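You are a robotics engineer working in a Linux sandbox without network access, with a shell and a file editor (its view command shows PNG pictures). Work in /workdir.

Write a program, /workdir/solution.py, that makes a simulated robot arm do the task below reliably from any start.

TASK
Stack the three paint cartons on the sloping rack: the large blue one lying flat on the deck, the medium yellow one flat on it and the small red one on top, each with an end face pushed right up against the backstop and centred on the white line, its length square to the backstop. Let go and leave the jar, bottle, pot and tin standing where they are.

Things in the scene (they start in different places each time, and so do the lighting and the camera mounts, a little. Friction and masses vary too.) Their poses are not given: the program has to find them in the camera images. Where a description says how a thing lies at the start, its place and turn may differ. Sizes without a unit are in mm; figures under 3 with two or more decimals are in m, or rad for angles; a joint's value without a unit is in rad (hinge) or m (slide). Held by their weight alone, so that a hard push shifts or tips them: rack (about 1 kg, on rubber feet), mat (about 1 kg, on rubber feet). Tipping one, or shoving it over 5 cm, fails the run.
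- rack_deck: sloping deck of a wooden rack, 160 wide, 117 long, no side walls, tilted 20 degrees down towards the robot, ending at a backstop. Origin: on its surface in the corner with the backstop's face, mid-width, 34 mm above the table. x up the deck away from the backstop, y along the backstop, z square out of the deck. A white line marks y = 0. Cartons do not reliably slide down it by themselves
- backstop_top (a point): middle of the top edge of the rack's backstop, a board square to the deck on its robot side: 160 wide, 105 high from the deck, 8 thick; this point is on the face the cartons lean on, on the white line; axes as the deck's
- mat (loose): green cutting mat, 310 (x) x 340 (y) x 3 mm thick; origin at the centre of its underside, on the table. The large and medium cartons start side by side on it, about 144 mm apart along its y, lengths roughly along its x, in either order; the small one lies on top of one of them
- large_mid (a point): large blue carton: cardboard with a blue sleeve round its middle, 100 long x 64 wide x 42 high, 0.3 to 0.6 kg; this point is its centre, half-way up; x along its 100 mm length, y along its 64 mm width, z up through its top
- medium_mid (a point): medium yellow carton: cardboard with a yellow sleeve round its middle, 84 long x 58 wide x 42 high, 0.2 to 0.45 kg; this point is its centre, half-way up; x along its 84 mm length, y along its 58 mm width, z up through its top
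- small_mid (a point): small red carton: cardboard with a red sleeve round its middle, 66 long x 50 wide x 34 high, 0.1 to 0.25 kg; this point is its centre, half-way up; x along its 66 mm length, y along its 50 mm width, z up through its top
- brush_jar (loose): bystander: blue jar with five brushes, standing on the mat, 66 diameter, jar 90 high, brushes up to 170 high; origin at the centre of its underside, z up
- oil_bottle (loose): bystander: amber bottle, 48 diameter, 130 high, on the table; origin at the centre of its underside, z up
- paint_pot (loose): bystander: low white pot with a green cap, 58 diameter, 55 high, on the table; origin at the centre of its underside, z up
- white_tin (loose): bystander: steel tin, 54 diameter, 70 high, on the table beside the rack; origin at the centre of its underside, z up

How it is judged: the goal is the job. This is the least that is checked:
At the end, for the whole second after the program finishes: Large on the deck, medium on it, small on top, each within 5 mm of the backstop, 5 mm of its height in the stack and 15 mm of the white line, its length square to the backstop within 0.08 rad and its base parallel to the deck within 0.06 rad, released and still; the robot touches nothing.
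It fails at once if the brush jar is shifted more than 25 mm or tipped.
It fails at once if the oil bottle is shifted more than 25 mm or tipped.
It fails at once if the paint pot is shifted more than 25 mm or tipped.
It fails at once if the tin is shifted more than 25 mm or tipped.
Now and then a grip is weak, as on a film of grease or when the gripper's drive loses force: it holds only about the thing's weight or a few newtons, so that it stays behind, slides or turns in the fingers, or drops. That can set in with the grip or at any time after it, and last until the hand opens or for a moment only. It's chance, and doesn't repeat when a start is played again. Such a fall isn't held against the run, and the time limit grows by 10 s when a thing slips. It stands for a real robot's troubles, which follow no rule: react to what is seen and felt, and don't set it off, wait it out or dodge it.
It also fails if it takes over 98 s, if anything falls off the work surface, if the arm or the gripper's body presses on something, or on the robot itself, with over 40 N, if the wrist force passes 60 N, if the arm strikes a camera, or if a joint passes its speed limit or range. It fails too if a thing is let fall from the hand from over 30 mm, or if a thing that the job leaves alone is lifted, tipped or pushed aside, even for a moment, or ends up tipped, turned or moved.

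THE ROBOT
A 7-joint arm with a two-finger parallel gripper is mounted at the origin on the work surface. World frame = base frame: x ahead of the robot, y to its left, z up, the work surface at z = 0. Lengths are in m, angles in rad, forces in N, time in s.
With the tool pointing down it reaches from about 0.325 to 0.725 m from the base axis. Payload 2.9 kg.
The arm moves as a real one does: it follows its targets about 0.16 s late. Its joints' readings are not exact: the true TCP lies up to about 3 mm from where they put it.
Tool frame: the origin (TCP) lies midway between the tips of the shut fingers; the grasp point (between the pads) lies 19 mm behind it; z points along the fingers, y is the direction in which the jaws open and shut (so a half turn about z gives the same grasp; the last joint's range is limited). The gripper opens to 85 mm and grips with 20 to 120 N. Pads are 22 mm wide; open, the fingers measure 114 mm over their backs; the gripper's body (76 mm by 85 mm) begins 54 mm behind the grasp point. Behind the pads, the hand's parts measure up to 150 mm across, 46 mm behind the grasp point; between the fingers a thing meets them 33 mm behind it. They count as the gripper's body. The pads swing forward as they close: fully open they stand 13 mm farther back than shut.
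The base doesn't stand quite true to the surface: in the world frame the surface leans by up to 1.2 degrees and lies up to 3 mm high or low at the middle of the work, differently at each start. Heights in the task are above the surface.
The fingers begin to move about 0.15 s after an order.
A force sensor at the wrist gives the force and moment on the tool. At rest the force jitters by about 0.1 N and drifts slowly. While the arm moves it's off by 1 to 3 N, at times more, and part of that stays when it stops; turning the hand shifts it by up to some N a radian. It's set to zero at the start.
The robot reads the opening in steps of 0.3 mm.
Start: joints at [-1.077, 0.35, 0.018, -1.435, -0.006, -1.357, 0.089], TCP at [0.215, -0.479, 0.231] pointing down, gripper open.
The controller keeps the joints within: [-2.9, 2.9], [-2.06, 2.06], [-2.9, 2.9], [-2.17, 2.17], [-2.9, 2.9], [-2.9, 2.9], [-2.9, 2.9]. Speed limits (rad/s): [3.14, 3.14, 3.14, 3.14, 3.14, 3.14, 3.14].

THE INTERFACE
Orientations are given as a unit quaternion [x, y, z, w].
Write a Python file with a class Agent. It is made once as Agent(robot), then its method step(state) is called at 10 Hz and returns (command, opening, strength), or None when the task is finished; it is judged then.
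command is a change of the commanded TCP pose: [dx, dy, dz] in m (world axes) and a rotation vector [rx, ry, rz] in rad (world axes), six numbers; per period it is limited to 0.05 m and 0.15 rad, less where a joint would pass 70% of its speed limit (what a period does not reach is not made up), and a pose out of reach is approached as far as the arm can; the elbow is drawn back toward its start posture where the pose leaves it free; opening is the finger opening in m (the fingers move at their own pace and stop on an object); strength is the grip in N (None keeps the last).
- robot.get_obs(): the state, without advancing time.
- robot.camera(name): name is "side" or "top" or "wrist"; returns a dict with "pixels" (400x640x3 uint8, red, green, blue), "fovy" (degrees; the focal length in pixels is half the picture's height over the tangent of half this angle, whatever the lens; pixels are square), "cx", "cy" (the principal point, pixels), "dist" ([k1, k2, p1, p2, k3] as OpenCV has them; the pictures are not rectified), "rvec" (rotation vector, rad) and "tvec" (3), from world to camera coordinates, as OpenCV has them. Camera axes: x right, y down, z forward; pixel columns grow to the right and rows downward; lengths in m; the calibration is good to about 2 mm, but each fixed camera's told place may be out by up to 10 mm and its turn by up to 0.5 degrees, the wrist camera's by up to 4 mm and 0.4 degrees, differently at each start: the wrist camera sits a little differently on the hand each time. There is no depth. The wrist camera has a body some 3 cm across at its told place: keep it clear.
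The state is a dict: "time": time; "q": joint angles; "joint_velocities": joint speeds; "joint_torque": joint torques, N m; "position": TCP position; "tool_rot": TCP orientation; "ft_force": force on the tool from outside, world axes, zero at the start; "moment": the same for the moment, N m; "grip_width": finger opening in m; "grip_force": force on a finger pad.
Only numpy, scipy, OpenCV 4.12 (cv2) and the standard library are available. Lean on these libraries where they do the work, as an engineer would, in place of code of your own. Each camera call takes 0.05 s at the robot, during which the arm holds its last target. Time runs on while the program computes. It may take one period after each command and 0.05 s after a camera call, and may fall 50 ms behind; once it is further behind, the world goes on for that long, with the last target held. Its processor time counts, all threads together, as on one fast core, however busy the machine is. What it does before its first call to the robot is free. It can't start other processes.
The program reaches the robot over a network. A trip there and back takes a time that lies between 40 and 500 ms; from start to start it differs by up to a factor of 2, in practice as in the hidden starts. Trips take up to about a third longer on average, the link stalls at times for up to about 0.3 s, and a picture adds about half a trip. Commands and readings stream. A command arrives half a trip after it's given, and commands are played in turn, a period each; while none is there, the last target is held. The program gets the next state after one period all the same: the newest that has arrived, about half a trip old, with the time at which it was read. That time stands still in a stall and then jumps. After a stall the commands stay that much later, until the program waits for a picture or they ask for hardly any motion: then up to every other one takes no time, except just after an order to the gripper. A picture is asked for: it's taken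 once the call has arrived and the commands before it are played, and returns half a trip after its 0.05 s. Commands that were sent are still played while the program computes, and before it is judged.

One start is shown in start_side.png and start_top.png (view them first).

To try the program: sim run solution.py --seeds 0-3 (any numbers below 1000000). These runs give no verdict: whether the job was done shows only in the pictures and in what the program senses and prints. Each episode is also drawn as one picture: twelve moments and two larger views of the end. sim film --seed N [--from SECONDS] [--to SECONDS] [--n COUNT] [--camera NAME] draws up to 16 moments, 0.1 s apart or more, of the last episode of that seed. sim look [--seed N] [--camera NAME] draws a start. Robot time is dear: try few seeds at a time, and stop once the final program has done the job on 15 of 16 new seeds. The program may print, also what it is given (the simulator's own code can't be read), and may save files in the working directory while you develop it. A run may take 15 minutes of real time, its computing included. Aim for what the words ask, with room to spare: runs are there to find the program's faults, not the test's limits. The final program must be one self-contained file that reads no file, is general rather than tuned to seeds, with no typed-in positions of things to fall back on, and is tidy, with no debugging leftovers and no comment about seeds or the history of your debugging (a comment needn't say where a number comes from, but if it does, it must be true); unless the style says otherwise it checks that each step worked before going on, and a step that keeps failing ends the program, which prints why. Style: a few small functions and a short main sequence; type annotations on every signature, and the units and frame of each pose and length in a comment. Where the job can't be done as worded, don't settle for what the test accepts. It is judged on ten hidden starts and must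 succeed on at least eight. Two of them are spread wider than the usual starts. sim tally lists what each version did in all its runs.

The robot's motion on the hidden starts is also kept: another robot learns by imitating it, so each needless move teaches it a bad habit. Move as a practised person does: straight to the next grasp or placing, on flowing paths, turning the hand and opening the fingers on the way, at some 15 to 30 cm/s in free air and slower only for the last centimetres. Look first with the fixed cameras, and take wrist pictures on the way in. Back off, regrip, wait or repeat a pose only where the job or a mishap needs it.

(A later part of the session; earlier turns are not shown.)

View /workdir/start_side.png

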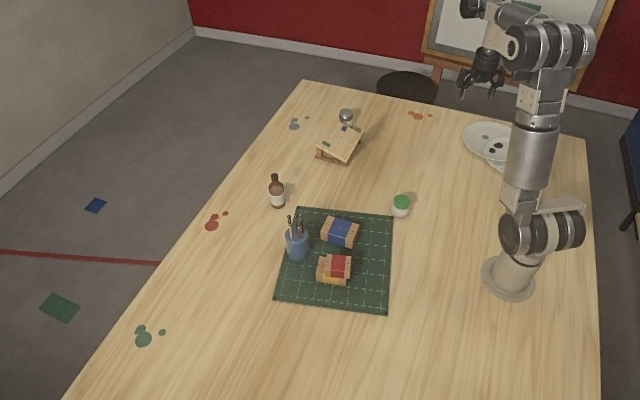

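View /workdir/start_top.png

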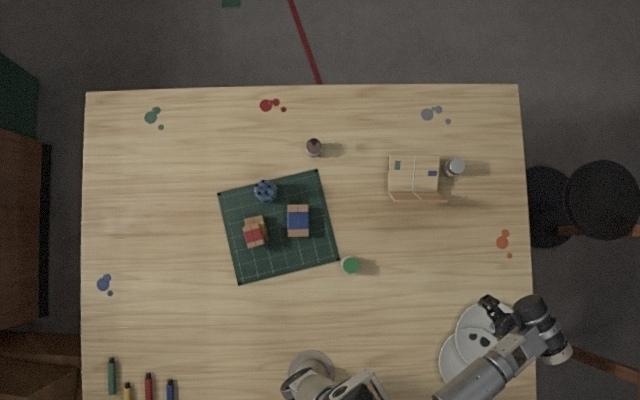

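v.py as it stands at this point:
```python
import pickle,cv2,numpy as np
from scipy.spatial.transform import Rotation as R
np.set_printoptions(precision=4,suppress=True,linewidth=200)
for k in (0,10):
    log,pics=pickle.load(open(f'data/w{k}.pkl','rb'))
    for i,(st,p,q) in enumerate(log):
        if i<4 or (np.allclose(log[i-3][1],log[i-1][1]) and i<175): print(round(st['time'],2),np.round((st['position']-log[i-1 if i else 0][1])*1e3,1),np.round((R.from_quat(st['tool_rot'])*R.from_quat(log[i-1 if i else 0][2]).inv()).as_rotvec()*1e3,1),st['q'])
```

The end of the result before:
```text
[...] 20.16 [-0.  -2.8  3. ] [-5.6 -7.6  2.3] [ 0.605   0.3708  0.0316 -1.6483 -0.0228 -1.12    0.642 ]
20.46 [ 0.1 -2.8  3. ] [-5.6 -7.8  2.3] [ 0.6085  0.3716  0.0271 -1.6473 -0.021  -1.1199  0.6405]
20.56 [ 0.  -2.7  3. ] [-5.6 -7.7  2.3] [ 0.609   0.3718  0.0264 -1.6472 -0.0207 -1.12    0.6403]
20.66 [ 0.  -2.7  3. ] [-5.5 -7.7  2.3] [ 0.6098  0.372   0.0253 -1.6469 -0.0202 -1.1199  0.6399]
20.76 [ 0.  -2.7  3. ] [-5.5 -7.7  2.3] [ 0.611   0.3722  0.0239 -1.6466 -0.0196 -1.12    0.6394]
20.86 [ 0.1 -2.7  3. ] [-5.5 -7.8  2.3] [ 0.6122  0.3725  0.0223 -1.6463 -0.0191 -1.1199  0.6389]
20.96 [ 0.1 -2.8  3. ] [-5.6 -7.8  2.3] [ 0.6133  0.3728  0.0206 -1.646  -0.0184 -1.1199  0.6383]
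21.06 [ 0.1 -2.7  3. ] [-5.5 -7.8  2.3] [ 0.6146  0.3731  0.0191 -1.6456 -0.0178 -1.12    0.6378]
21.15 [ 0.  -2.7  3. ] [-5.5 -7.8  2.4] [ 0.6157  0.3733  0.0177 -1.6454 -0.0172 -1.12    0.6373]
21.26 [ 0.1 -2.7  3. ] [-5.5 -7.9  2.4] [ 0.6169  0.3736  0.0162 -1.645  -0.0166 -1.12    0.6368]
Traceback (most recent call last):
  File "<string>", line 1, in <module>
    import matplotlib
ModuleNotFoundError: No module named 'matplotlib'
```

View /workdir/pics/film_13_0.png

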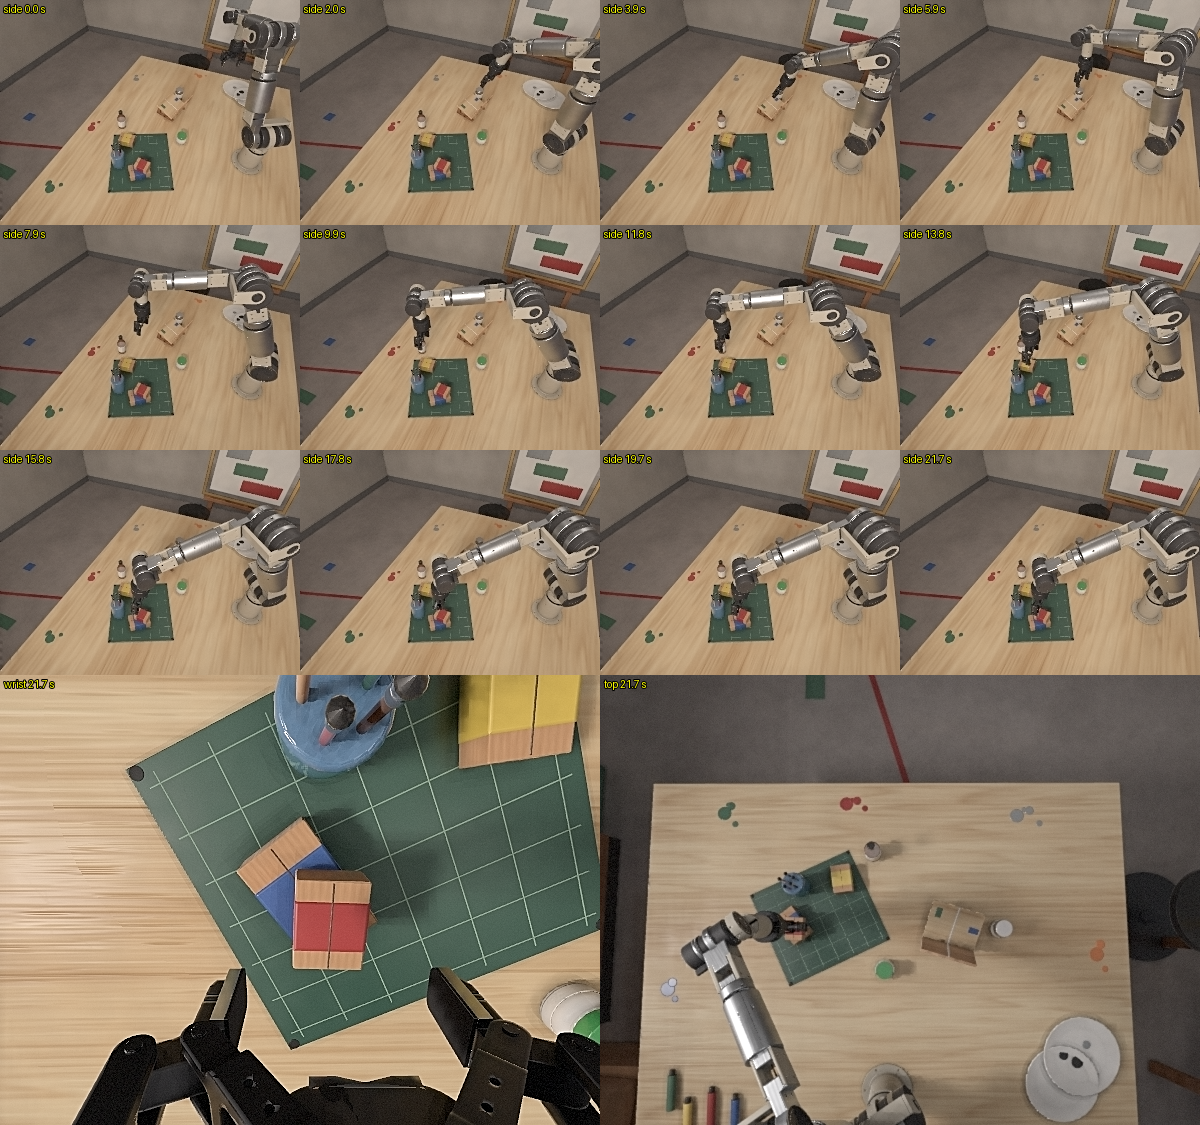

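```bash
cd /workdir; cat > probe2.py <<'E'
import pickle
class Agent:
    def __init__(s, robot): s.r=robot
    def step(s, st):
        d={n:s.r.camera(n) for n in ('top','side')}
        tag='%.6f'%d['top']['tvec'][0]
        pickle.dump(d,open(f'/workdir/data/p_{tag}.pkl','wb'))
        print('TAG',tag)
E
sim run probe2.py --seeds 12-39 > o.txt; i=12; for t in $(grep TAG o.txt | awk '{print $2}'); do mv data/p_$t.pkl data/s$i.pkl; i=$((i+1)); done; grep ran o.txt | tr '\n' ' '
cat > kin.py <<'E'
import pickle,numpy as np,cv2
from scipy.spatial.transform import Rotation as R
from scipy.optimize import least_squares
np.set_printoptions(precision=4,suppress=True,linewidth=200)
L=[l[0] for k in (0,10) for l in pickle.load(open(f'data/w{k}.pkl','rb'))[0]]
q=np.array([s['q'] for s in L]);P=np.array([s['position'] for s in L]);Q=R.from_quat([s['tool_rot'] for s in L])
print('home',(R.from_rotvec([-.0008,-.0065,-.0064])*Q[0]*R.from_euler('x',np.pi)).as_euler('ZYX'))
import itertools
best=[]
A={'x':[1,0,0],'y':[0,1,0],'z':[0,0,1],'X':[-1,0,0],'Y':[0,-1,0],'Z':[0,0,-1]}
for ax in itertools.product('z','y','zZ','yY','zZ','yYxX','zZxXyY'):
    r=R.identity(len(q));Rs=[]
    for i,a in enumerate(ax): r=r*R.from_rotvec(q[:,i:i+1]*A[a]);Rs.append(r.as_matrix())
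    e=r.inv()*Q; best.append(((e*e.mean().inv()).magnitude().mean(),ax,Rs,e.mean().as_rotvec()))
best.sort(key=lambda b:b[0]);print([b[:2] for b in best[:3]],best[0][3])
Rs=best[0][2]
M=np.concatenate([Rs[0],Rs[2],Rs[3],Rs[4],Rs[5]],2).reshape(-1,15)
x=np.linalg.lstsq(M,P.ravel(),rcond=1e-6)[0];print(x.reshape(-1,3),np.abs(M@x-P.ravel()).max())
for k in (0,10):
  pics=pickle.load(open(f'data/w{k}.pkl','rb'))[1]
  a=pics[3][0]['pixels'][120:330,200:450,::-1]; b=pics[9][0]['pixels'][120:330,220:470,::-1]
  cv2.imwrite(f'pics/z{k}.png',cv2.resize(np.hstack([a,b]),None,fx=4,fy=4,interpolation=cv2.INTER_CUBIC))
E
python3 kin.py
```

View /workdir/pics/z10.png

```text
seed 12: ran (1.58 s) seed 13: ran (1.72 s) seed 14: ran (1.57 s) seed 15: ran (1.62 s) seed 16: ran (1.67 s) seed 17: ran (1.6 s) seed 18: ran (1.64 s) seed 19: ran (1.79 s) seed 20: ran (1.72 s) seed 21: ran (1.71 s) seed 22: ran (1.72 s) seed 23: ran (1.65 s) seed 24: ran (1.59 s) seed 25: ran (1.67 s) seed 26: ran (1.62 s) seed 27: ran (1.67 s) seed 28: ran (1.64 s) seed 29: ran (1.71 s) seed 30: ran (1.77 s) seed 31: ran (1.67 s) seed 32: ran (1.6 s) seed 33: ran (1.57 s) seed 34: ran (1.64 s) seed 35: ran (1.58 s) seed 36: ran (1.64 s) seed 37: ran (1.67 s) seed 38: ran (1.62 s) seed 39: ran (1.69 s) home [-1.148   0.0028  0.0067]
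[(np.float64(9.121791718802053e-16), ('z', 'y', 'z', 'Y', 'z', 'Y', 'z')), (np.float64(0.06960914822411186), ('z', 'y', 'z', 'Y', 'Z', 'Y', 'z')), (np.float64(0.12584062912470692), ('z', 'y', 'Z', 'Y', 'Z', 'Y', 'z'))] [ 0.     -0.      3.1416]
[[-0.      0.0656  0.2278]
 [ 0.     -0.0285  0.4239]
 [ 0.     -0.0285  0.1927]
 [-0.     -0.0263  0.1927]
 [ 0.     -0.0263  0.3128]] 1.0824674490095276e-15
```

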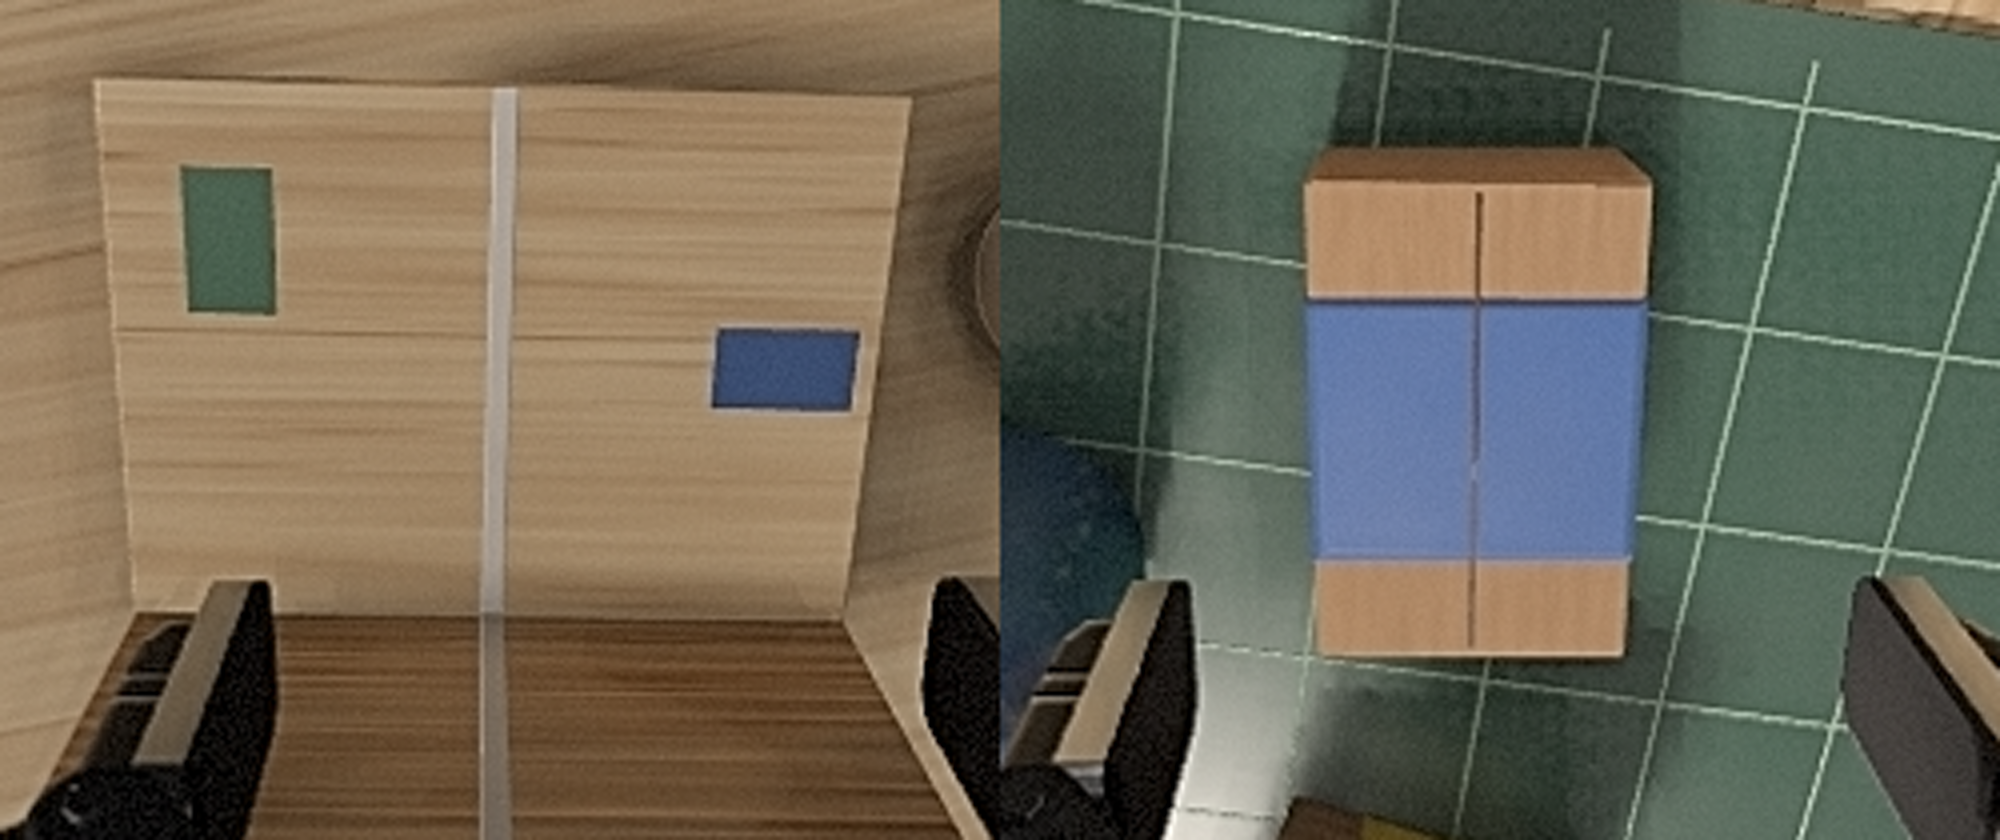

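```bash
cd /workdir; cat > v.py <<'E'
import pickle,cv2,numpy as np
np.set_printoptions(precision=1,suppress=True)
def H(a,b,p): print(cv2.perspectiveTransform(np.float32([p]),cv2.getPerspectiveTransform(np.float32(a),np.float32(b)))[0].tolist())
H([(94,79),(911,98),(845,620),(133,611)],[(117,80),(117,-80),(0,-80),(0,80)],[(181,166),(272,168),(276,315),(189,312),(717,328),(860,331),(852,410),(711,408),(494,90),(517,90),(483,610),(503,610)])
H([(1305,181),(1651,186),(1626,656),(1316,654)],[(50,32),(50,-32),(-50,-32),(-50,32)],[(1307,300),(1647,301),(1632,558),(1313,560)])
D=[pickle.load(open(f'data/s{i}.pkl','rb')) for i in range(12,40)]
ims=[d['top']['pixels'][80:340,110:560,::-1] for d in D]
cv2.imwrite('pics/all_top.png',np.vstack([np.hstack(ims[i*4:i*4+4]) for i in range(7)]))
E
python3 v.py
```

View /workdir/pics/all_top.png

```text
[[100.33466339111328, 64.08631134033203], [100.32695007324219, 46.091060638427734], [69.73223876953125, 46.19300079345703], [70.03009796142578, 64.03944396972656], [68.68569946289062, -45.39693069458008], [68.6083755493164, -75.46694946289062], [50.887474060058594, -75.79912567138672], [50.80014419555664, -45.54459762573242], [116.67174530029297, 2.31423020362854], [116.77509307861328, -2.1890385150909424], [1.3794963359832764, 1.951523780822754], [1.4442700147628784, -2.5347795486450195]]
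[[26.858844757080078, 32.14497756958008], [27.507108688354492, -32.403865814208984], [-27.279542922973633, -32.15947341918945], [-28.31361198425293, 32.16339874267578]]
```

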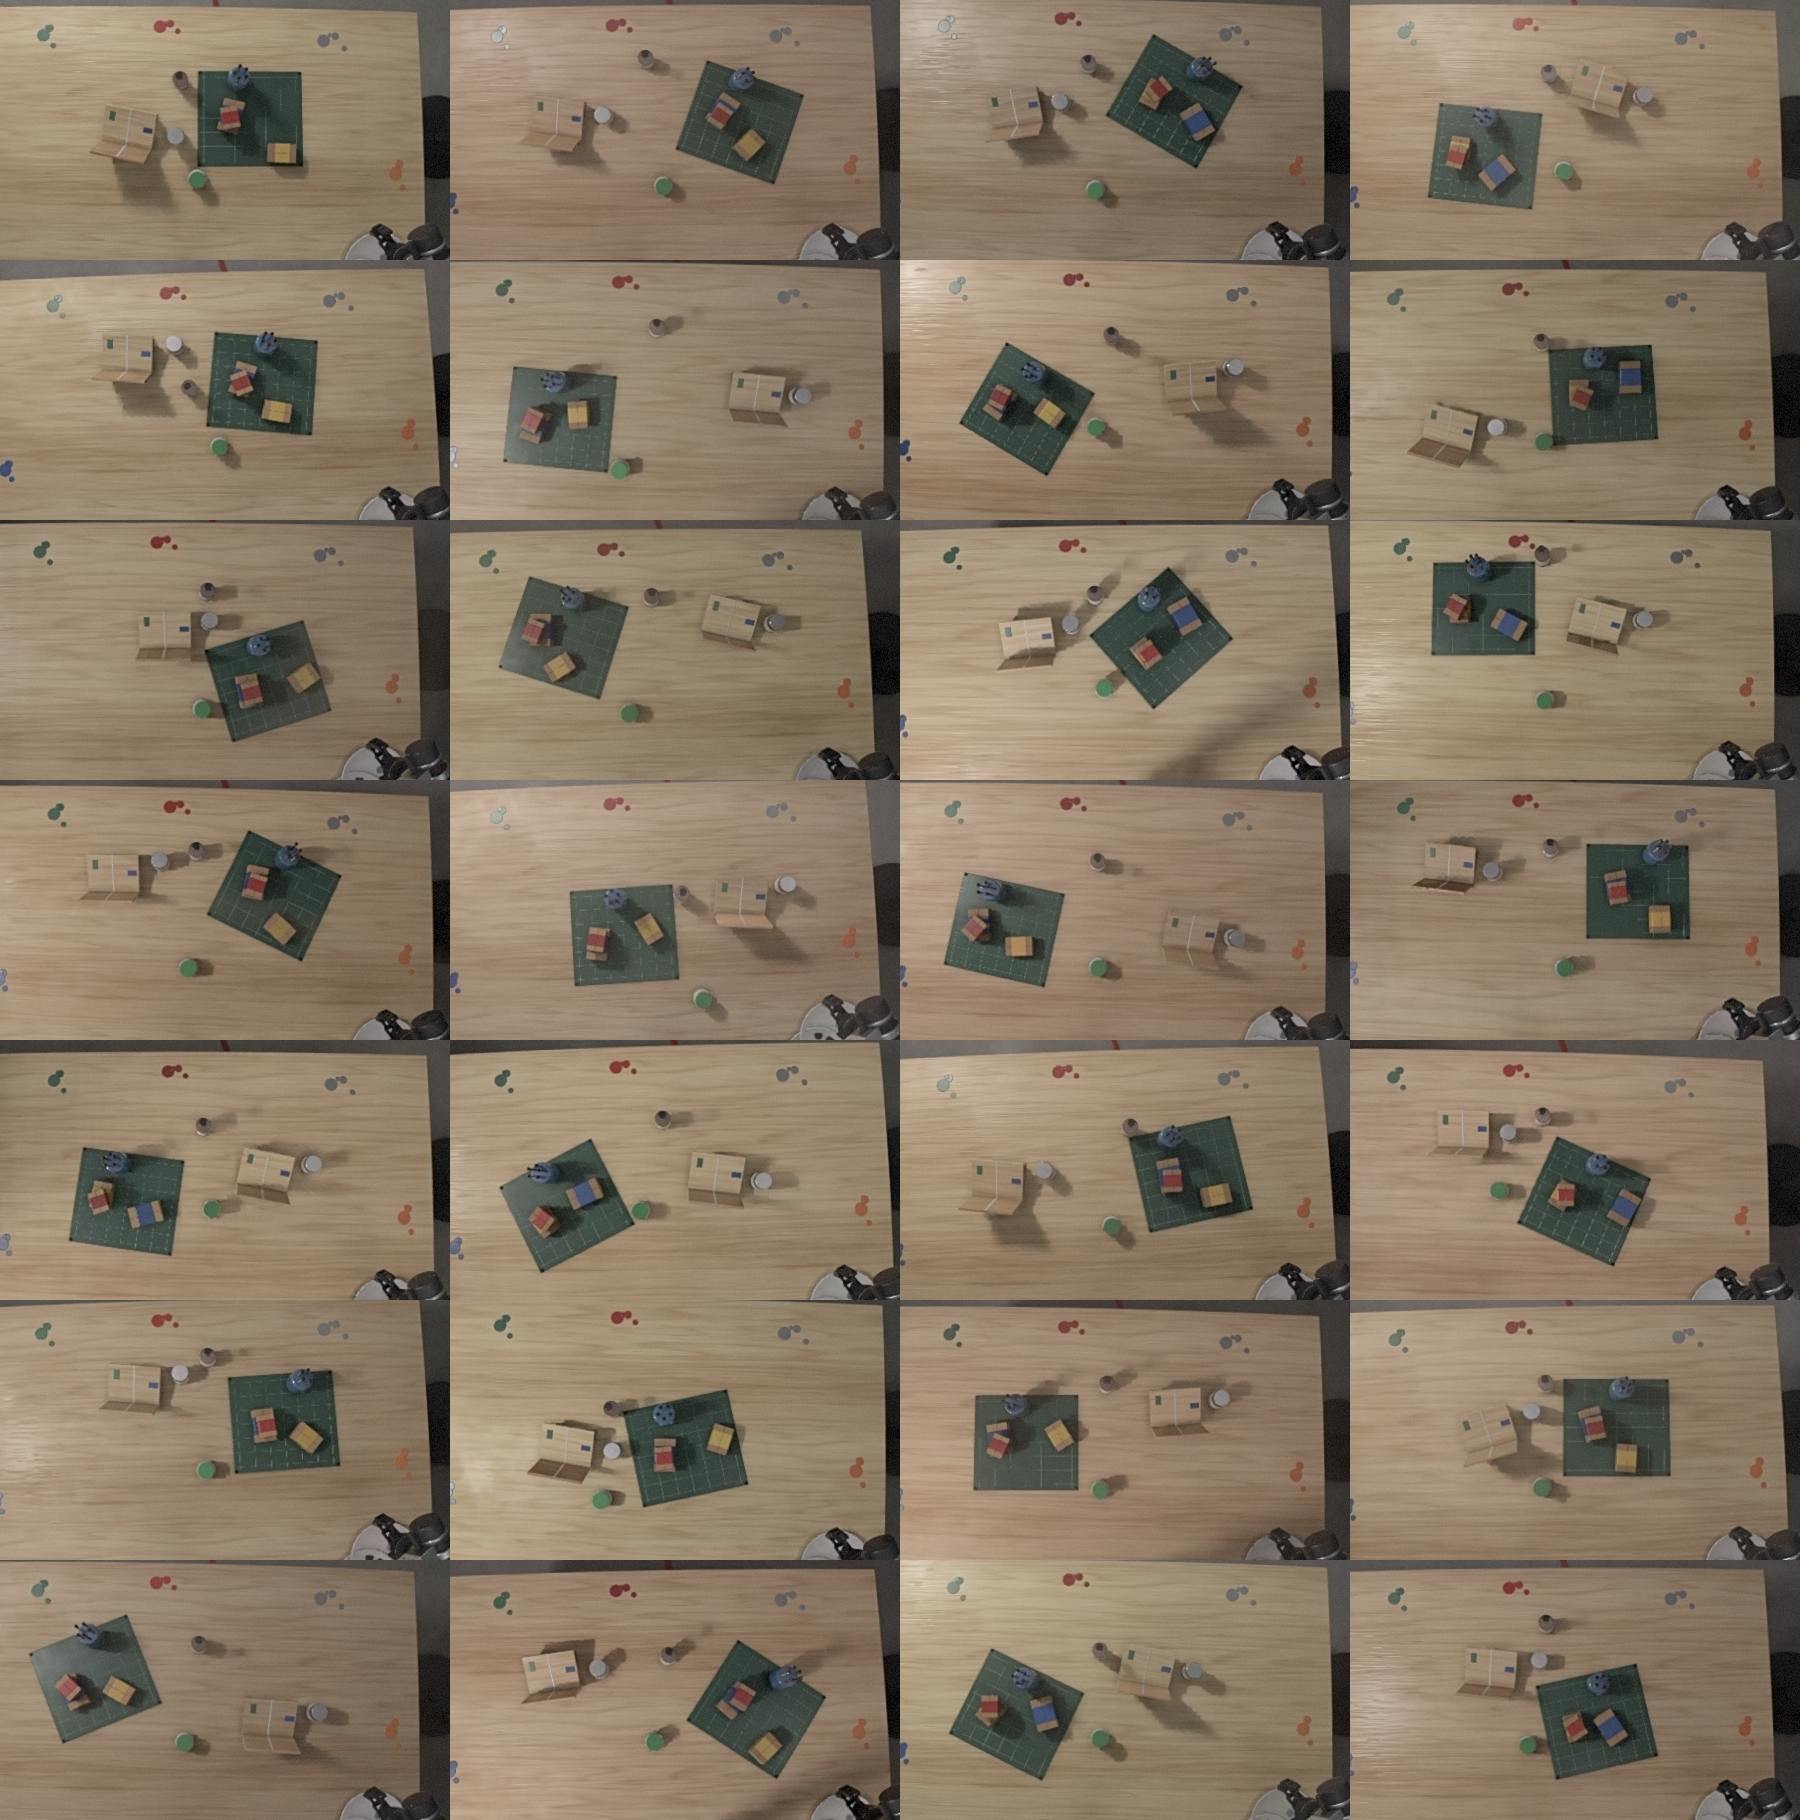

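```bash
cd /workdir; cat > vision.py <<'E'
"""Stack three paint cartons against the backstop of a sloping rack.

Units: m, rad, N, s. A pose is a 4x4 matrix, in the world frame unless its comment says otherwise.
Hand frame: origin at the TCP, z up towards the wrist, x towards the wrist camera, y across the jaws.
Carton frame: origin at its centre, x along its length, z up through its top.
Deck frame: origin in the corner with the backstop on the white line, x up the deck, z out of it.
"""
from collections import deque
from dataclasses import dataclass, field
from typing import Any, Generator, Optional, Sequence

import cv2
import numpy as np
from numpy.typing import ArrayLike
from scipy import ndimage
from scipy.optimize import least_squares
from scipy.spatial.transform import Rotation

Array = np.ndarray
Steps = Generator[tuple, None, Any]  # yields one robot command a period

SIZE = {"large": np.array([0.100, 0.064, 0.042]),  # m, carton frame; in stacking order
        "medium": np.array([0.084, 0.058, 0.042]),
        "small": np.array([0.066, 0.050, 0.034])}
BLUE, YELLOW, RED, GREEN = (0.0, -1.0), (-0.45, 0.9), (0.95, -0.3), (-0.8, -0.6)  # from wood, in Lab's (a, b)
SLEEVE = {"large": BLUE, "medium": YELLOW, "small": RED}
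SLEEVE_SHARE = 0.55  # of a carton's length
DECK_TILT = np.radians(20)
DECK_HEIGHT = 0.034  # m, deck origin above the table
MAT_HEIGHT = 0.003  # m, above the table


class Mishap(Exception):
    """A step did not work."""


# ---------------------------------------------------------------- geometry

def pose(xyz: ArrayLike = (0, 0, 0), yaw: float = 0.0, pitch: float = 0.0, roll: float = 0.0) -> Array:
    """Pose from a position (m) and z-y-x angles (rad) in the parent frame."""
    result = np.eye(4)
    result[:3, :3] = Rotation.from_euler("ZYX", [yaw, pitch, roll]).as_matrix()
    result[:3, 3] = xyz
    return result


def apply(frame: Array, points: ArrayLike) -> Array:
    """Points (m) given in `frame`, in its parent frame."""
    return np.asarray(points) @ frame[:3, :3].T + frame[:3, 3]


def within(frame: Array, other: Array) -> Array:
    """The pose `other` in `frame`."""
    return np.linalg.solve(frame, other)


def heading(frame: Array) -> float:
    """Turn (rad) of the frame's x axis about its parent's z."""
    return float(np.arctan2(frame[1, 0], frame[0, 0]))


def corners(size: ArrayLike) -> Array:
    """Corners (m) of a box, in a frame at its centre."""
    return (np.indices((2, 2, 2)).reshape(3, -1).T - 0.5) * size


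# ---------------------------------------------------------------- seeing

@dataclass
class Model:
    """How a thing looks. Points are in m, in its own frame."""
    points: Array  # on its edges
    tangents: Array  # unit direction of the edge at each point
    patches: list  # (points on a coloured patch, points beside it, its colour)


def rectangle(centre: ArrayLike, u: ArrayLike, v: ArrayLike) -> list:
    """The four sides, as pairs of points, of a rectangle with side vectors u and v (m, a model's frame)."""
    ring = centre + np.array([[-1, -1], [1, -1], [1, 1], [-1, 1]]) @ np.array([u, v]) / 2
    return list(zip(ring, np.roll(ring, -1, axis=0)))


def make_model(edges: list, patches: list) -> Model:
    """Model with a point every 4 mm along the edges (pairs of points, m, its own frame)."""
    points, tangents = [], []
    for start, end in edges:
        length = np.linalg.norm(end - start)
        for share in np.linspace(0, 1, round(length / 0.004) + 1)[1:-1]:
            points.append(start + share * (end - start))
            tangents.append((end - start) / length)
    return Model(np.array(points), np.array(tangents), patches)


def carton_model(size: Array, colour: tuple) -> Model:
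    """The upper face of a carton (size in m, carton frame) with its sleeve."""
    x, y, z = np.diag(size)
    edges = rectangle(z / 2, x, y) + rectangle(z / 2, SLEEVE_SHARE * x, y)[1::2]
    sleeve, card = ([p for p, _ in rectangle(z / 2, share * x, 0.55 * y)] for share in (0.25, 0.8))
    return make_model(edges, [(sleeve, card, colour)])


def rack_model() -> Model:
    """The deck and the backstop with the white line and the two labels (m, deck frame)."""
    x, y, z = np.eye(3)
    edges, patches = [], []
    for centre, length, width, colour in (((0.060, -0.060, 0), 0.018, 0.030, BLUE),
                                          ((0.085, 0.055, 0), 0.030, 0.018, GREEN)):
        edges += rectangle(centre, length * x, width * y)
        patches.append(([centre], [centre - 0.026 * x, centre + 0.026 * x], colour))
    for side in (0.117 * x, 0.105 * z):
        edges += rectangle(side / 2, side, 0.160 * y)[:3] + rectangle(side / 2, side, 0.004 * y)[::2]
    return make_model(edges + [(-0.080 * y, 0.080 * y)], patches)


RACK = rack_model()
CARTON = {name: carton_model(SIZE[name], SLEEVE[name]) for name in SIZE}


class View:
    """A rectified picture and the pose of the camera that took it."""

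    def __init__(self, shot: dict) -> None:
        focal = shot["pixels"].shape[0] / 2 / np.tan(np.radians(shot["fovy"]) / 2)
        self.lens = np.array([[focal, 0, shot["cx"]], [0, focal, shot["cy"]], [0, 0, 1]])
        self.from_world = pose(shot["tvec"])  # the world in the camera frame
        self.from_world[:3, :3] = Rotation.from_rotvec(shot["rvec"]).as_matrix()
        self.pose = np.linalg.inv(self.from_world)
        rgb = cv2.undistort(shot["pixels"], self.lens, np.asarray(shot["dist"]))
        self.lab = cv2.GaussianBlur(cv2.cvtColor(rgb, cv2.COLOR_RGB2Lab).astype(np.float32), (0, 0), 0.7)
        self.slopes = [cv2.Sobel(self.lab, -1, *order, scale=1 / 8) for order in ((1, 0), (0, 1))]
        self.clear = np.ones(rgb.shape[:2], np.float32)  # 0 where something is known to be in the way

    def project(self, points: Array) -> Array:
        """Pixels of world points (m)."""
        rays = apply(self.from_world, points) @ self.lens.T
        return rays[..., :2] / rays[..., 2:]

    def on_plane(self, pixel: ArrayLike, plane: Array) -> Array:
        """The point (m, frame `plane`) of that frame's z = 0 which is seen at a pixel."""
        camera = within(plane, self.pose)
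        ray = camera[:3, :3] @ np.linalg.solve(self.lens, [*pixel, 1])
        return camera[:3, 3] - ray * camera[2, 3] / ray[2]

    def hide(self, box: Array, size: ArrayLike) -> None:
        """Ignore what lies behind a box (world pose, size in m)."""
        outline = cv2.convexHull(self.project(apply(box, corners(size))).astype(np.int32))
        cv2.fillConvexPoly(self.clear, outline, 0)

    def outline(self, model: Model, at: Array) -> tuple[Array, Array]:
        """Pixels of the model's edge points at a world pose, and the unit normals there."""
        pixels = self.project(apply(at, model.points))
        along = self.project(apply(at, model.points + 1e-3 * model.tangents)) - pixels
        return pixels, along[:, ::-1] * [1, -1] / np.linalg.norm(along, axis=1, keepdims=True)

    def contrast(self, pixels: Array, normals: Array) -> Array:
        """Change of colour per pixel along each normal, at a row of pixels for each."""
        across = sum(sample(slope, pixels) * part[:, None, None]
                     for slope, part in zip(self.slopes, normals.T.astype(np.float32)))
        return np.sqrt(across ** 2 @ np.float32([1, 3, 3])) * sample(self.clear, pixels)


def sample(image: Array, pixels: Array) -> Array:
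    """The image at a 2-D array of pixels; 0 outside it."""
    return cv2.remap(image, pixels.astype(np.float32), None, cv2.INTER_LINEAR)


def match(view: View, model: Model, guess: Array, reach: float) -> tuple[float, Array]:
    """Slide a world pose up to `reach` (m) across the view: the best score (0 to 1) and its world pose."""
    depth = apply(view.from_world @ guess, model.points.mean(axis=0))[2]
    pixel_size = depth / view.lens[0, 0]  # m
    count = int(reach / pixel_size / 1.5)
    shifts = 1.5 * np.mgrid[-count:count + 1, -count:count + 1].reshape(2, -1).T
    pixels, normals = view.outline(model, guess)
    strength = view.contrast(pixels[:, None] + shifts, normals)
    visible = max(sample(view.clear, pixels[None]).sum(), len(pixels) / 4)
    score = (strength / (strength + 3)).sum(axis=0) / visible
    for inside, beside, colour in model.patches:
        on, off = (view.project(apply(guess, points))[:, None] for points in (inside, beside))
        if sample(view.clear, np.vstack([on, off])).all():
            step = (sample(view.lab, on + shifts)[..., 1:] @ colour).mean(axis=0) \
                - (sample(view.lab, off + shifts)[..., 1:] @ colour).max(axis=0)
            score *= np.clip(step / 6, 0, 1)
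    best = score.argmax()
    return float(score[best]), pose(view.pose[:3, :2] @ shifts[best] * pixel_size) @ guess


def refine(view: View, model: Model, guess: Array, shift: float, tilt: float) -> tuple[float, Array]:
    """Fit a world pose to the edges nearby; the guess is good to about `shift` (m) and `tilt` (rad)."""
    spread = np.array([shift, shift, shift, tilt, tilt, 0.2])

    def moved(change: Array) -> Array:
        return guess @ pose(change[:3], *change[:2:-1])

    def misfit(change: Array) -> Array:
        errors = ((view.project(apply(moved(change), model.points)) - found) * normals).sum(axis=1)
        return np.r_[weights * errors, change / spread]

    change = np.zeros(6)
    for window in (3.0, 2.0, 1.5):  # pixels
        pixels, normals = view.outline(model, moved(change))
        offsets = np.linspace(-2 * window, 2 * window, 25)
        strength = view.contrast(pixels[:, None] + offsets[:, None] * normals[:, None], normals)
        peak = offsets[(strength * np.exp(-0.5 * (offsets / window) ** 2)).argmax(axis=1)]
        near = strength * np.clip(2 - abs(offsets - peak[:, None]), 0, 1)
        offset = np.average(np.broadcast_to(offsets, near.shape), axis=1, weights=near ** 2 + 1e-9)
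        found = pixels + offset[:, None] * normals
        weights = near.max(axis=1) / (near.max(axis=1) + 5) / (1 + (1.5 * offset / window) ** 2)
        change = least_squares(misfit, change, x_scale=spread, max_nfev=3).x
    return match(view, model, moved(change), 0.0)


def spots(view: View, colour: tuple, region: Array, count: int, blur: float) -> Array:
    """Pixels where a colour is strongest, inside the outline of some world points (m); blur in pixels."""
    tint = cv2.GaussianBlur(view.lab[..., 1:] @ np.float32(colour), (0, 0), blur)
    inside = cv2.fillConvexPoly(np.zeros_like(tint), cv2.convexHull(view.project(region).astype(np.int32)), 1)
    rows, columns = np.nonzero((tint == ndimage.maximum_filter(tint, int(5 * blur))) * inside * view.clear)
    return np.c_[columns, rows][np.argsort(-tint[rows, columns])[:count]]


def best_of(results: Sequence[tuple]) -> tuple:
    """The (score, ...) with the highest score."""
    return max(results, key=lambda result: result[0], default=(0.0, None))


WORKSPACE = corners((0.62, 1.20, 0)) + (0.51, 0, 0)  # m, world frame: the part of the table the arm works on


def find_rack(view: View) -> Array:
    """World pose of the deck, from the top camera."""
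    label = RACK.patches[0][0][0]  # m, deck frame
    slope = pose(pitch=-DECK_TILT)
    level = pose((0, 0, DECK_HEIGHT + apply(slope, label)[2]))
    guesses = [level @ pose(view.on_plane(spot, level), yaw) @ slope @ pose(np.negative(label))
               for spot in spots(view, BLUE, WORKSPACE, 30, 2) for yaw in np.arange(-0.9, 0.9, 0.06)]
    score, deck = best_of([match(view, RACK, guess, 0.006) for guess in guesses])
    return score, refine(view, RACK, deck, 0.004, 0.01)


def find_carton(view: View, name: str, supports: Sequence[Array], region: Array, blur: float) -> tuple[float, Array]:
    results = []
    for support in supports:
        level = support @ pose((0, 0, SIZE[name][2]))
        guesses = [level @ pose(view.on_plane(spot, level) - (0, 0, SIZE[name][2] / 2), yaw)
                   for spot in spots(view, SLEEVE[name], region, 3, blur) for yaw in np.arange(0, np.pi, 0.1)]
        score, carton = best_of([match(view, CARTON[name], guess, 0.012) for guess in guesses])
        results.append(refine(view, CARTON[name], carton, 0.005, 0.02))
    return best_of(results)
E
cat > t1.py <<'E'
import pickle,time
from vision import *
cv2.setNumThreads(1)
np.set_printoptions(precision=3,suppress=True,linewidth=200)
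ims=[]
def draw(im,v,m,T,c,s=1):
    for p in v.outline(m,T)[0]: cv2.circle(im,tuple(np.round((p+.5)*s-.5).astype(int)),0,c,-1)
for i in range(40):
    d=pickle.load(open(f'data/s{i}.pkl','rb'));t=time.time();v=View(d['top']);t1=time.time()
    s0,(s,deck)=find_rack(v);t2=time.time()
    im=cv2.cvtColor(v.lab.astype(np.uint8),cv2.COLOR_Lab2BGR);draw(im,v,RACK,deck,(255,0,255))
    o=f'{i} rack {s0:.2f} {s:.2f} {deck[:3,3]} r {np.hypot(*deck[:2,3]):.3f} {heading(deck):.2f}'
    for n in SIZE:
        s,T=find_carton(v,n,[pose((0,0,.045 if n=='small' else .003))],WORKSPACE,4);draw(im,v,CARTON[n],T,(0,255,0) if s>.5 else (0,0,0))
        o+=f' | {n} {s:.2f} {T[:2,3]}'
    print(o,'%.2f %.2f %.2f'%(t1-t,t2-t1,time.time()-t2));ims.append(im[110:310,140:500])
cv2.imwrite('pics/a.png',np.vstack([np.hstack(ims[i*5:i*5+5]) for i in range(8)]))
E
OMP_NUM_THREADS=1 python3 t1.py
```

```text
0 rack 0.75 0.75 [ 0.443 -0.183  0.032] r 0.479 -0.30 | large 0.66 [0.627 0.286] | medium 0.86 [0.642 0.139] | small 0.82 [0.491 0.273] 0.14 0.78 0.21
1 rack 0.63 0.64 [0.53  0.143 0.033] r 0.549 0.20 | large 0.63 [ 0.59 -0.26] | medium 0.86 [ 0.468 -0.286] | small 0.83 [ 0.503 -0.16 ] 0.02 0.77 0.24
2 rack 0.68 0.68 [ 0.416 -0.31   0.033] r 0.519 -0.25 | large 0.86 [0.57  0.151] | medium 0.54 [0.384 0.002] | small 0.80 [0.617 0.26 ] 0.01 0.74 0.23
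3 rack 0.65 0.67 [0.52  0.278 0.035] r 0.590 -0.04 | large 0.84 [ 0.662 -0.249] | medium 0.59 [0.381 0.032] | small 0.82 [ 0.644 -0.096] 0.01 0.81 0.25
4 rack 0.74 0.74 [ 0.462 -0.23   0.032] r 0.517 -0.26 | large 0.84 [0.535 0.056] | medium 0.47 [ 0.368 -0.   ] | small 0.79 [0.568 0.237] 0.01 0.69 0.24
5 rack 0.59 0.58 [0.427 0.323 0.036] r 0.536 -0.14 | large 0.61 [ 0.625 -0.105] | medium 0.86 [ 0.487 -0.177] | small 0.85 [ 0.516 -0.054] 0.01 0.77 0.24
6 rack 0.70 0.70 [ 0.478 -0.344  0.034] r 0.589 -0.07 | large 0.83 [0.461 0.053] | medium 0.57 [ 0.318 -0.116] | small 0.78 [0.443 0.231] 0.01 0.75 0.24
7 rack 0.74 0.74 [0.376 0.246 0.036] r 0.449 -0.16 | large 0.63 [ 0.73  -0.098] | medium 0.85 [ 0.644 -0.267] | small 0.79 [ 0.593 -0.099] 0.01 0.82 0.25
8 rack 0.66 0.66 [ 0.468 -0.258  0.032] r 0.534 0.17 | large 0.52 [0.682 0.243] | medium 0.86 [0.477 0.232] | small 0.81 [0.57  0.339] 0.01 0.73 0.20
9 rack 0.59 0.60 [0.537 0.176 0.035] r 0.565 0.16 | large 0.84 [ 0.553 -0.329] | medium 0.61 [0.354 0.012] | small 0.81 [ 0.511 -0.227] 0.01 0.75 0.24
10 rack 0.71 0.73 [ 0.541 -0.249  0.031] r 0.596 -0.22 | large 0.83 [0.486 0.11 ] | medium 0.44 [ 0.302 -0.029] | small 0.78 [0.436 0.253] 0.01 0.78 0.21
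11 rack 0.67 0.67 [ 0.418 -0.32   0.033] r 0.527 -0.27 | large 0.87 [0.454 0.248] | medium 0.62 [ 0.322 -0.043] | small 0.84 [0.476 0.406] 0.01 0.71 0.21
12 rack 0.67 0.66 [0.487 0.231 0.033] r 0.539 -0.18 | large 0.61 [ 0.697 -0.121] | medium 0.84 [ 0.466 -0.255] | small 0.81 [ 0.573 -0.091] 0.01 0.77 0.21
13 rack 0.57 0.56 [0.526 0.31  0.036] r 0.611 -0.15 | large 0.59 [ 0.693 -0.278] | medium 0.80 [ 0.49  -0.299] | small 0.82 [ 0.579 -0.206] 0.01 0.78 0.24
14 rack 0.60 0.61 [0.518 0.258 0.036] r 0.579 0.17 | large 0.83 [ 0.545 -0.304] | medium 0.59 [0.328 0.01 ] | small 0.80 [ 0.641 -0.177] 0.01 0.73 0.19
15 rack 0.58 0.56 [ 0.618 -0.117  0.036] r 0.629 -0.28 | large 0.83 [0.39  0.185] | medium 0.63 [0.474 0.306] | small 0.80 [0.436 0.306] 0.01 0.68 0.19
16 rack 0.63 0.65 [0.608 0.244 0.034] r 0.655 -0.08 | large 0.61 [ 0.686 -0.202] | medium 0.86 [ 0.473 -0.228] | small 0.85 [ 0.561 -0.117] 0.01 0.78 0.24
17 rack 0.68 0.71 [ 0.459 -0.298  0.031] r 0.547 -0.09 | large 0.59 [0.541 0.324] | medium 0.84 [0.435 0.25 ] | small 0.76 [0.418 0.383] 0.01 0.67 0.17
18 rack 0.59 0.59 [ 0.49  -0.269  0.036] r 0.559 0.13 | large 0.52 [0.572 0.224] | medium 0.86 [0.441 0.176] | small 0.83 [0.485 0.326] 0.01 0.70 0.18
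19 rack 0.67 0.68 [0.379 0.321 0.036] r 0.497 -0.25 | large 0.84 [ 0.591 -0.251] | medium 0.33 [0.39  0.016] | small 0.77 [ 0.525 -0.098] 0.01 0.82 0.25
20 rack 0.65 0.65 [0.529 0.089 0.034] r 0.537 0.02 | large 0.51 [ 0.54  -0.205] | medium 0.77 [ 0.434 -0.351] | small 0.78 [ 0.389 -0.178] 0.01 0.83 0.20
21 rack 0.66 0.67 [ 0.597 -0.249  0.035] r 0.647 -0.24 | large 0.58 [0.72  0.229] | medium 0.82 [0.509 0.275] | small 0.78 [0.619 0.347] 0.01 0.61 0.22
22 rack 0.68 0.68 [0.516 0.23  0.035] r 0.565 0.09 | large 0.84 [ 0.634 -0.249] | medium 0.59 [0.416 0.001] | small 0.79 [ 0.519 -0.135] 0.01 0.80 0.23
23 rack 0.74 0.74 [ 0.56  -0.137  0.035] r 0.576 -0.24 | large 0.86 [0.597 0.128] | medium 0.52 [0.364 0.012] | small 0.82 [0.648 0.293] 0.01 0.79 0.26
24 rack 0.67 0.67 [0.583 0.306 0.034] r 0.658 0.00 | large 0.59 [ 0.697 -0.227] | medium 0.79 [ 0.479 -0.216] | small 0.81 [ 0.607 -0.139] 0.01 0.59 0.21
25 rack 0.60 0.61 [ 0.49  -0.283  0.036] r 0.566 -0.05 | large 0.56 [0.551 0.106] | medium 0.82 [0.452 0.005] | small 0.83 [0.423 0.164] 0.01 0.78 0.28
26 rack 0.57 0.56 [ 0.397 -0.266  0.033] r 0.478 -0.13 | large 0.61 [0.564 0.359] | medium 0.85 [0.4   0.265] | small 0.80 [0.455 0.396] 0.01 0.77 0.23
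27 rack 0.71 0.73 [0.608 0.338 0.035] r 0.695 -0.10 | large 0.59 [0.638 0.204] | medium 0.80 [ 0.501 -0.338] | small 0.82 [ 0.579 -0.198] 0.01 0.74 0.22
28 rack 0.72 0.72 [ 0.494 -0.171  0.032] r 0.522 -0.18 | large 0.84 [0.403 0.194] | medium 0.46 [ 0.426 -0.014] | small 0.82 [0.439 0.337] 0.01 0.83 0.22
29 rack 0.70 0.70 [ 0.471 -0.174  0.033] r 0.502 -0.13 | large 0.85 [0.468 0.224] | medium 0.68 [0.408 0.056] | small 0.80 [0.393 0.347] 0.01 0.81 0.28
30 rack 0.61 0.63 [0.458 0.318 0.033] r 0.558 -0.11 | large 0.58 [ 0.624 -0.224] | medium 0.83 [ 0.455 -0.358] | small 0.82 [ 0.5   -0.219] 0.01 0.79 0.23
31 rack 0.66 0.66 [0.628 0.266 0.035] r 0.682 -0.02 | large 0.83 [ 0.445 -0.246] | medium 0.58 [0.492 0.147] | small 0.81 [ 0.48  -0.063] 0.01 0.74 0.22
32 rack 0.66 0.67 [0.609 0.221 0.034] r 0.647 -0.11 | large 0.61 [ 0.663 -0.295] | medium 0.81 [ 0.486 -0.316] | small 0.80 [ 0.523 -0.188] 0.01 0.76 0.24
33 rack 0.72 0.73 [0.409 0.275 0.037] r 0.493 -0.15 | large 0.60 [ 0.567 -0.031] | medium 0.86 [ 0.491 -0.203] | small 0.82 [ 0.431 -0.029] 0.01 0.77 0.23
34 rack 0.68 0.69 [ 0.555 -0.246  0.032] r 0.607 0.09 | large 0.57 [0.605 0.262] | medium 0.84 [0.513 0.123] | small 0.83 [0.476 0.305] 0.01 0.84 0.25
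35 rack 0.57 0.57 [0.491 0.186 0.036] r 0.525 0.26 | large 0.57 [ 0.668 -0.211] | medium 0.83 [ 0.452 -0.225] | small 0.81 [ 0.543 -0.13 ] 0.01 0.86 0.24
36 rack 0.63 0.61 [ 0.39  -0.237  0.032] r 0.456 -0.06 | large 0.62 [0.691 0.322] | medium 0.83 [0.522 0.23 ] | small 0.82 [0.528 0.377] 0.01 0.76 0.15
37 rack 0.71 0.70 [0.556 0.317 0.033] r 0.640 0.13 | large 0.58 [0.617 0.179] | medium 0.81 [ 0.368 -0.332] | small 0.81 [ 0.525 -0.259] 0.01 0.62 0.15
38 rack 0.53 0.54 [ 0.538 -0.111  0.035] r 0.549 -0.15 | large 0.83 [0.443 0.196] | medium 0.51 [0.371 0.018] | small 0.80 [0.461 0.358] 0.01 0.81 0.24
39 rack 0.67 0.67 [0.551 0.184 0.033] r 0.581 -0.11 | large 0.86 [ 0.415 -0.198] | medium 0.60 [0.361 0.061] | small 0.81 [ 0.417 -0.087] 0.01 0.76 0.21
```

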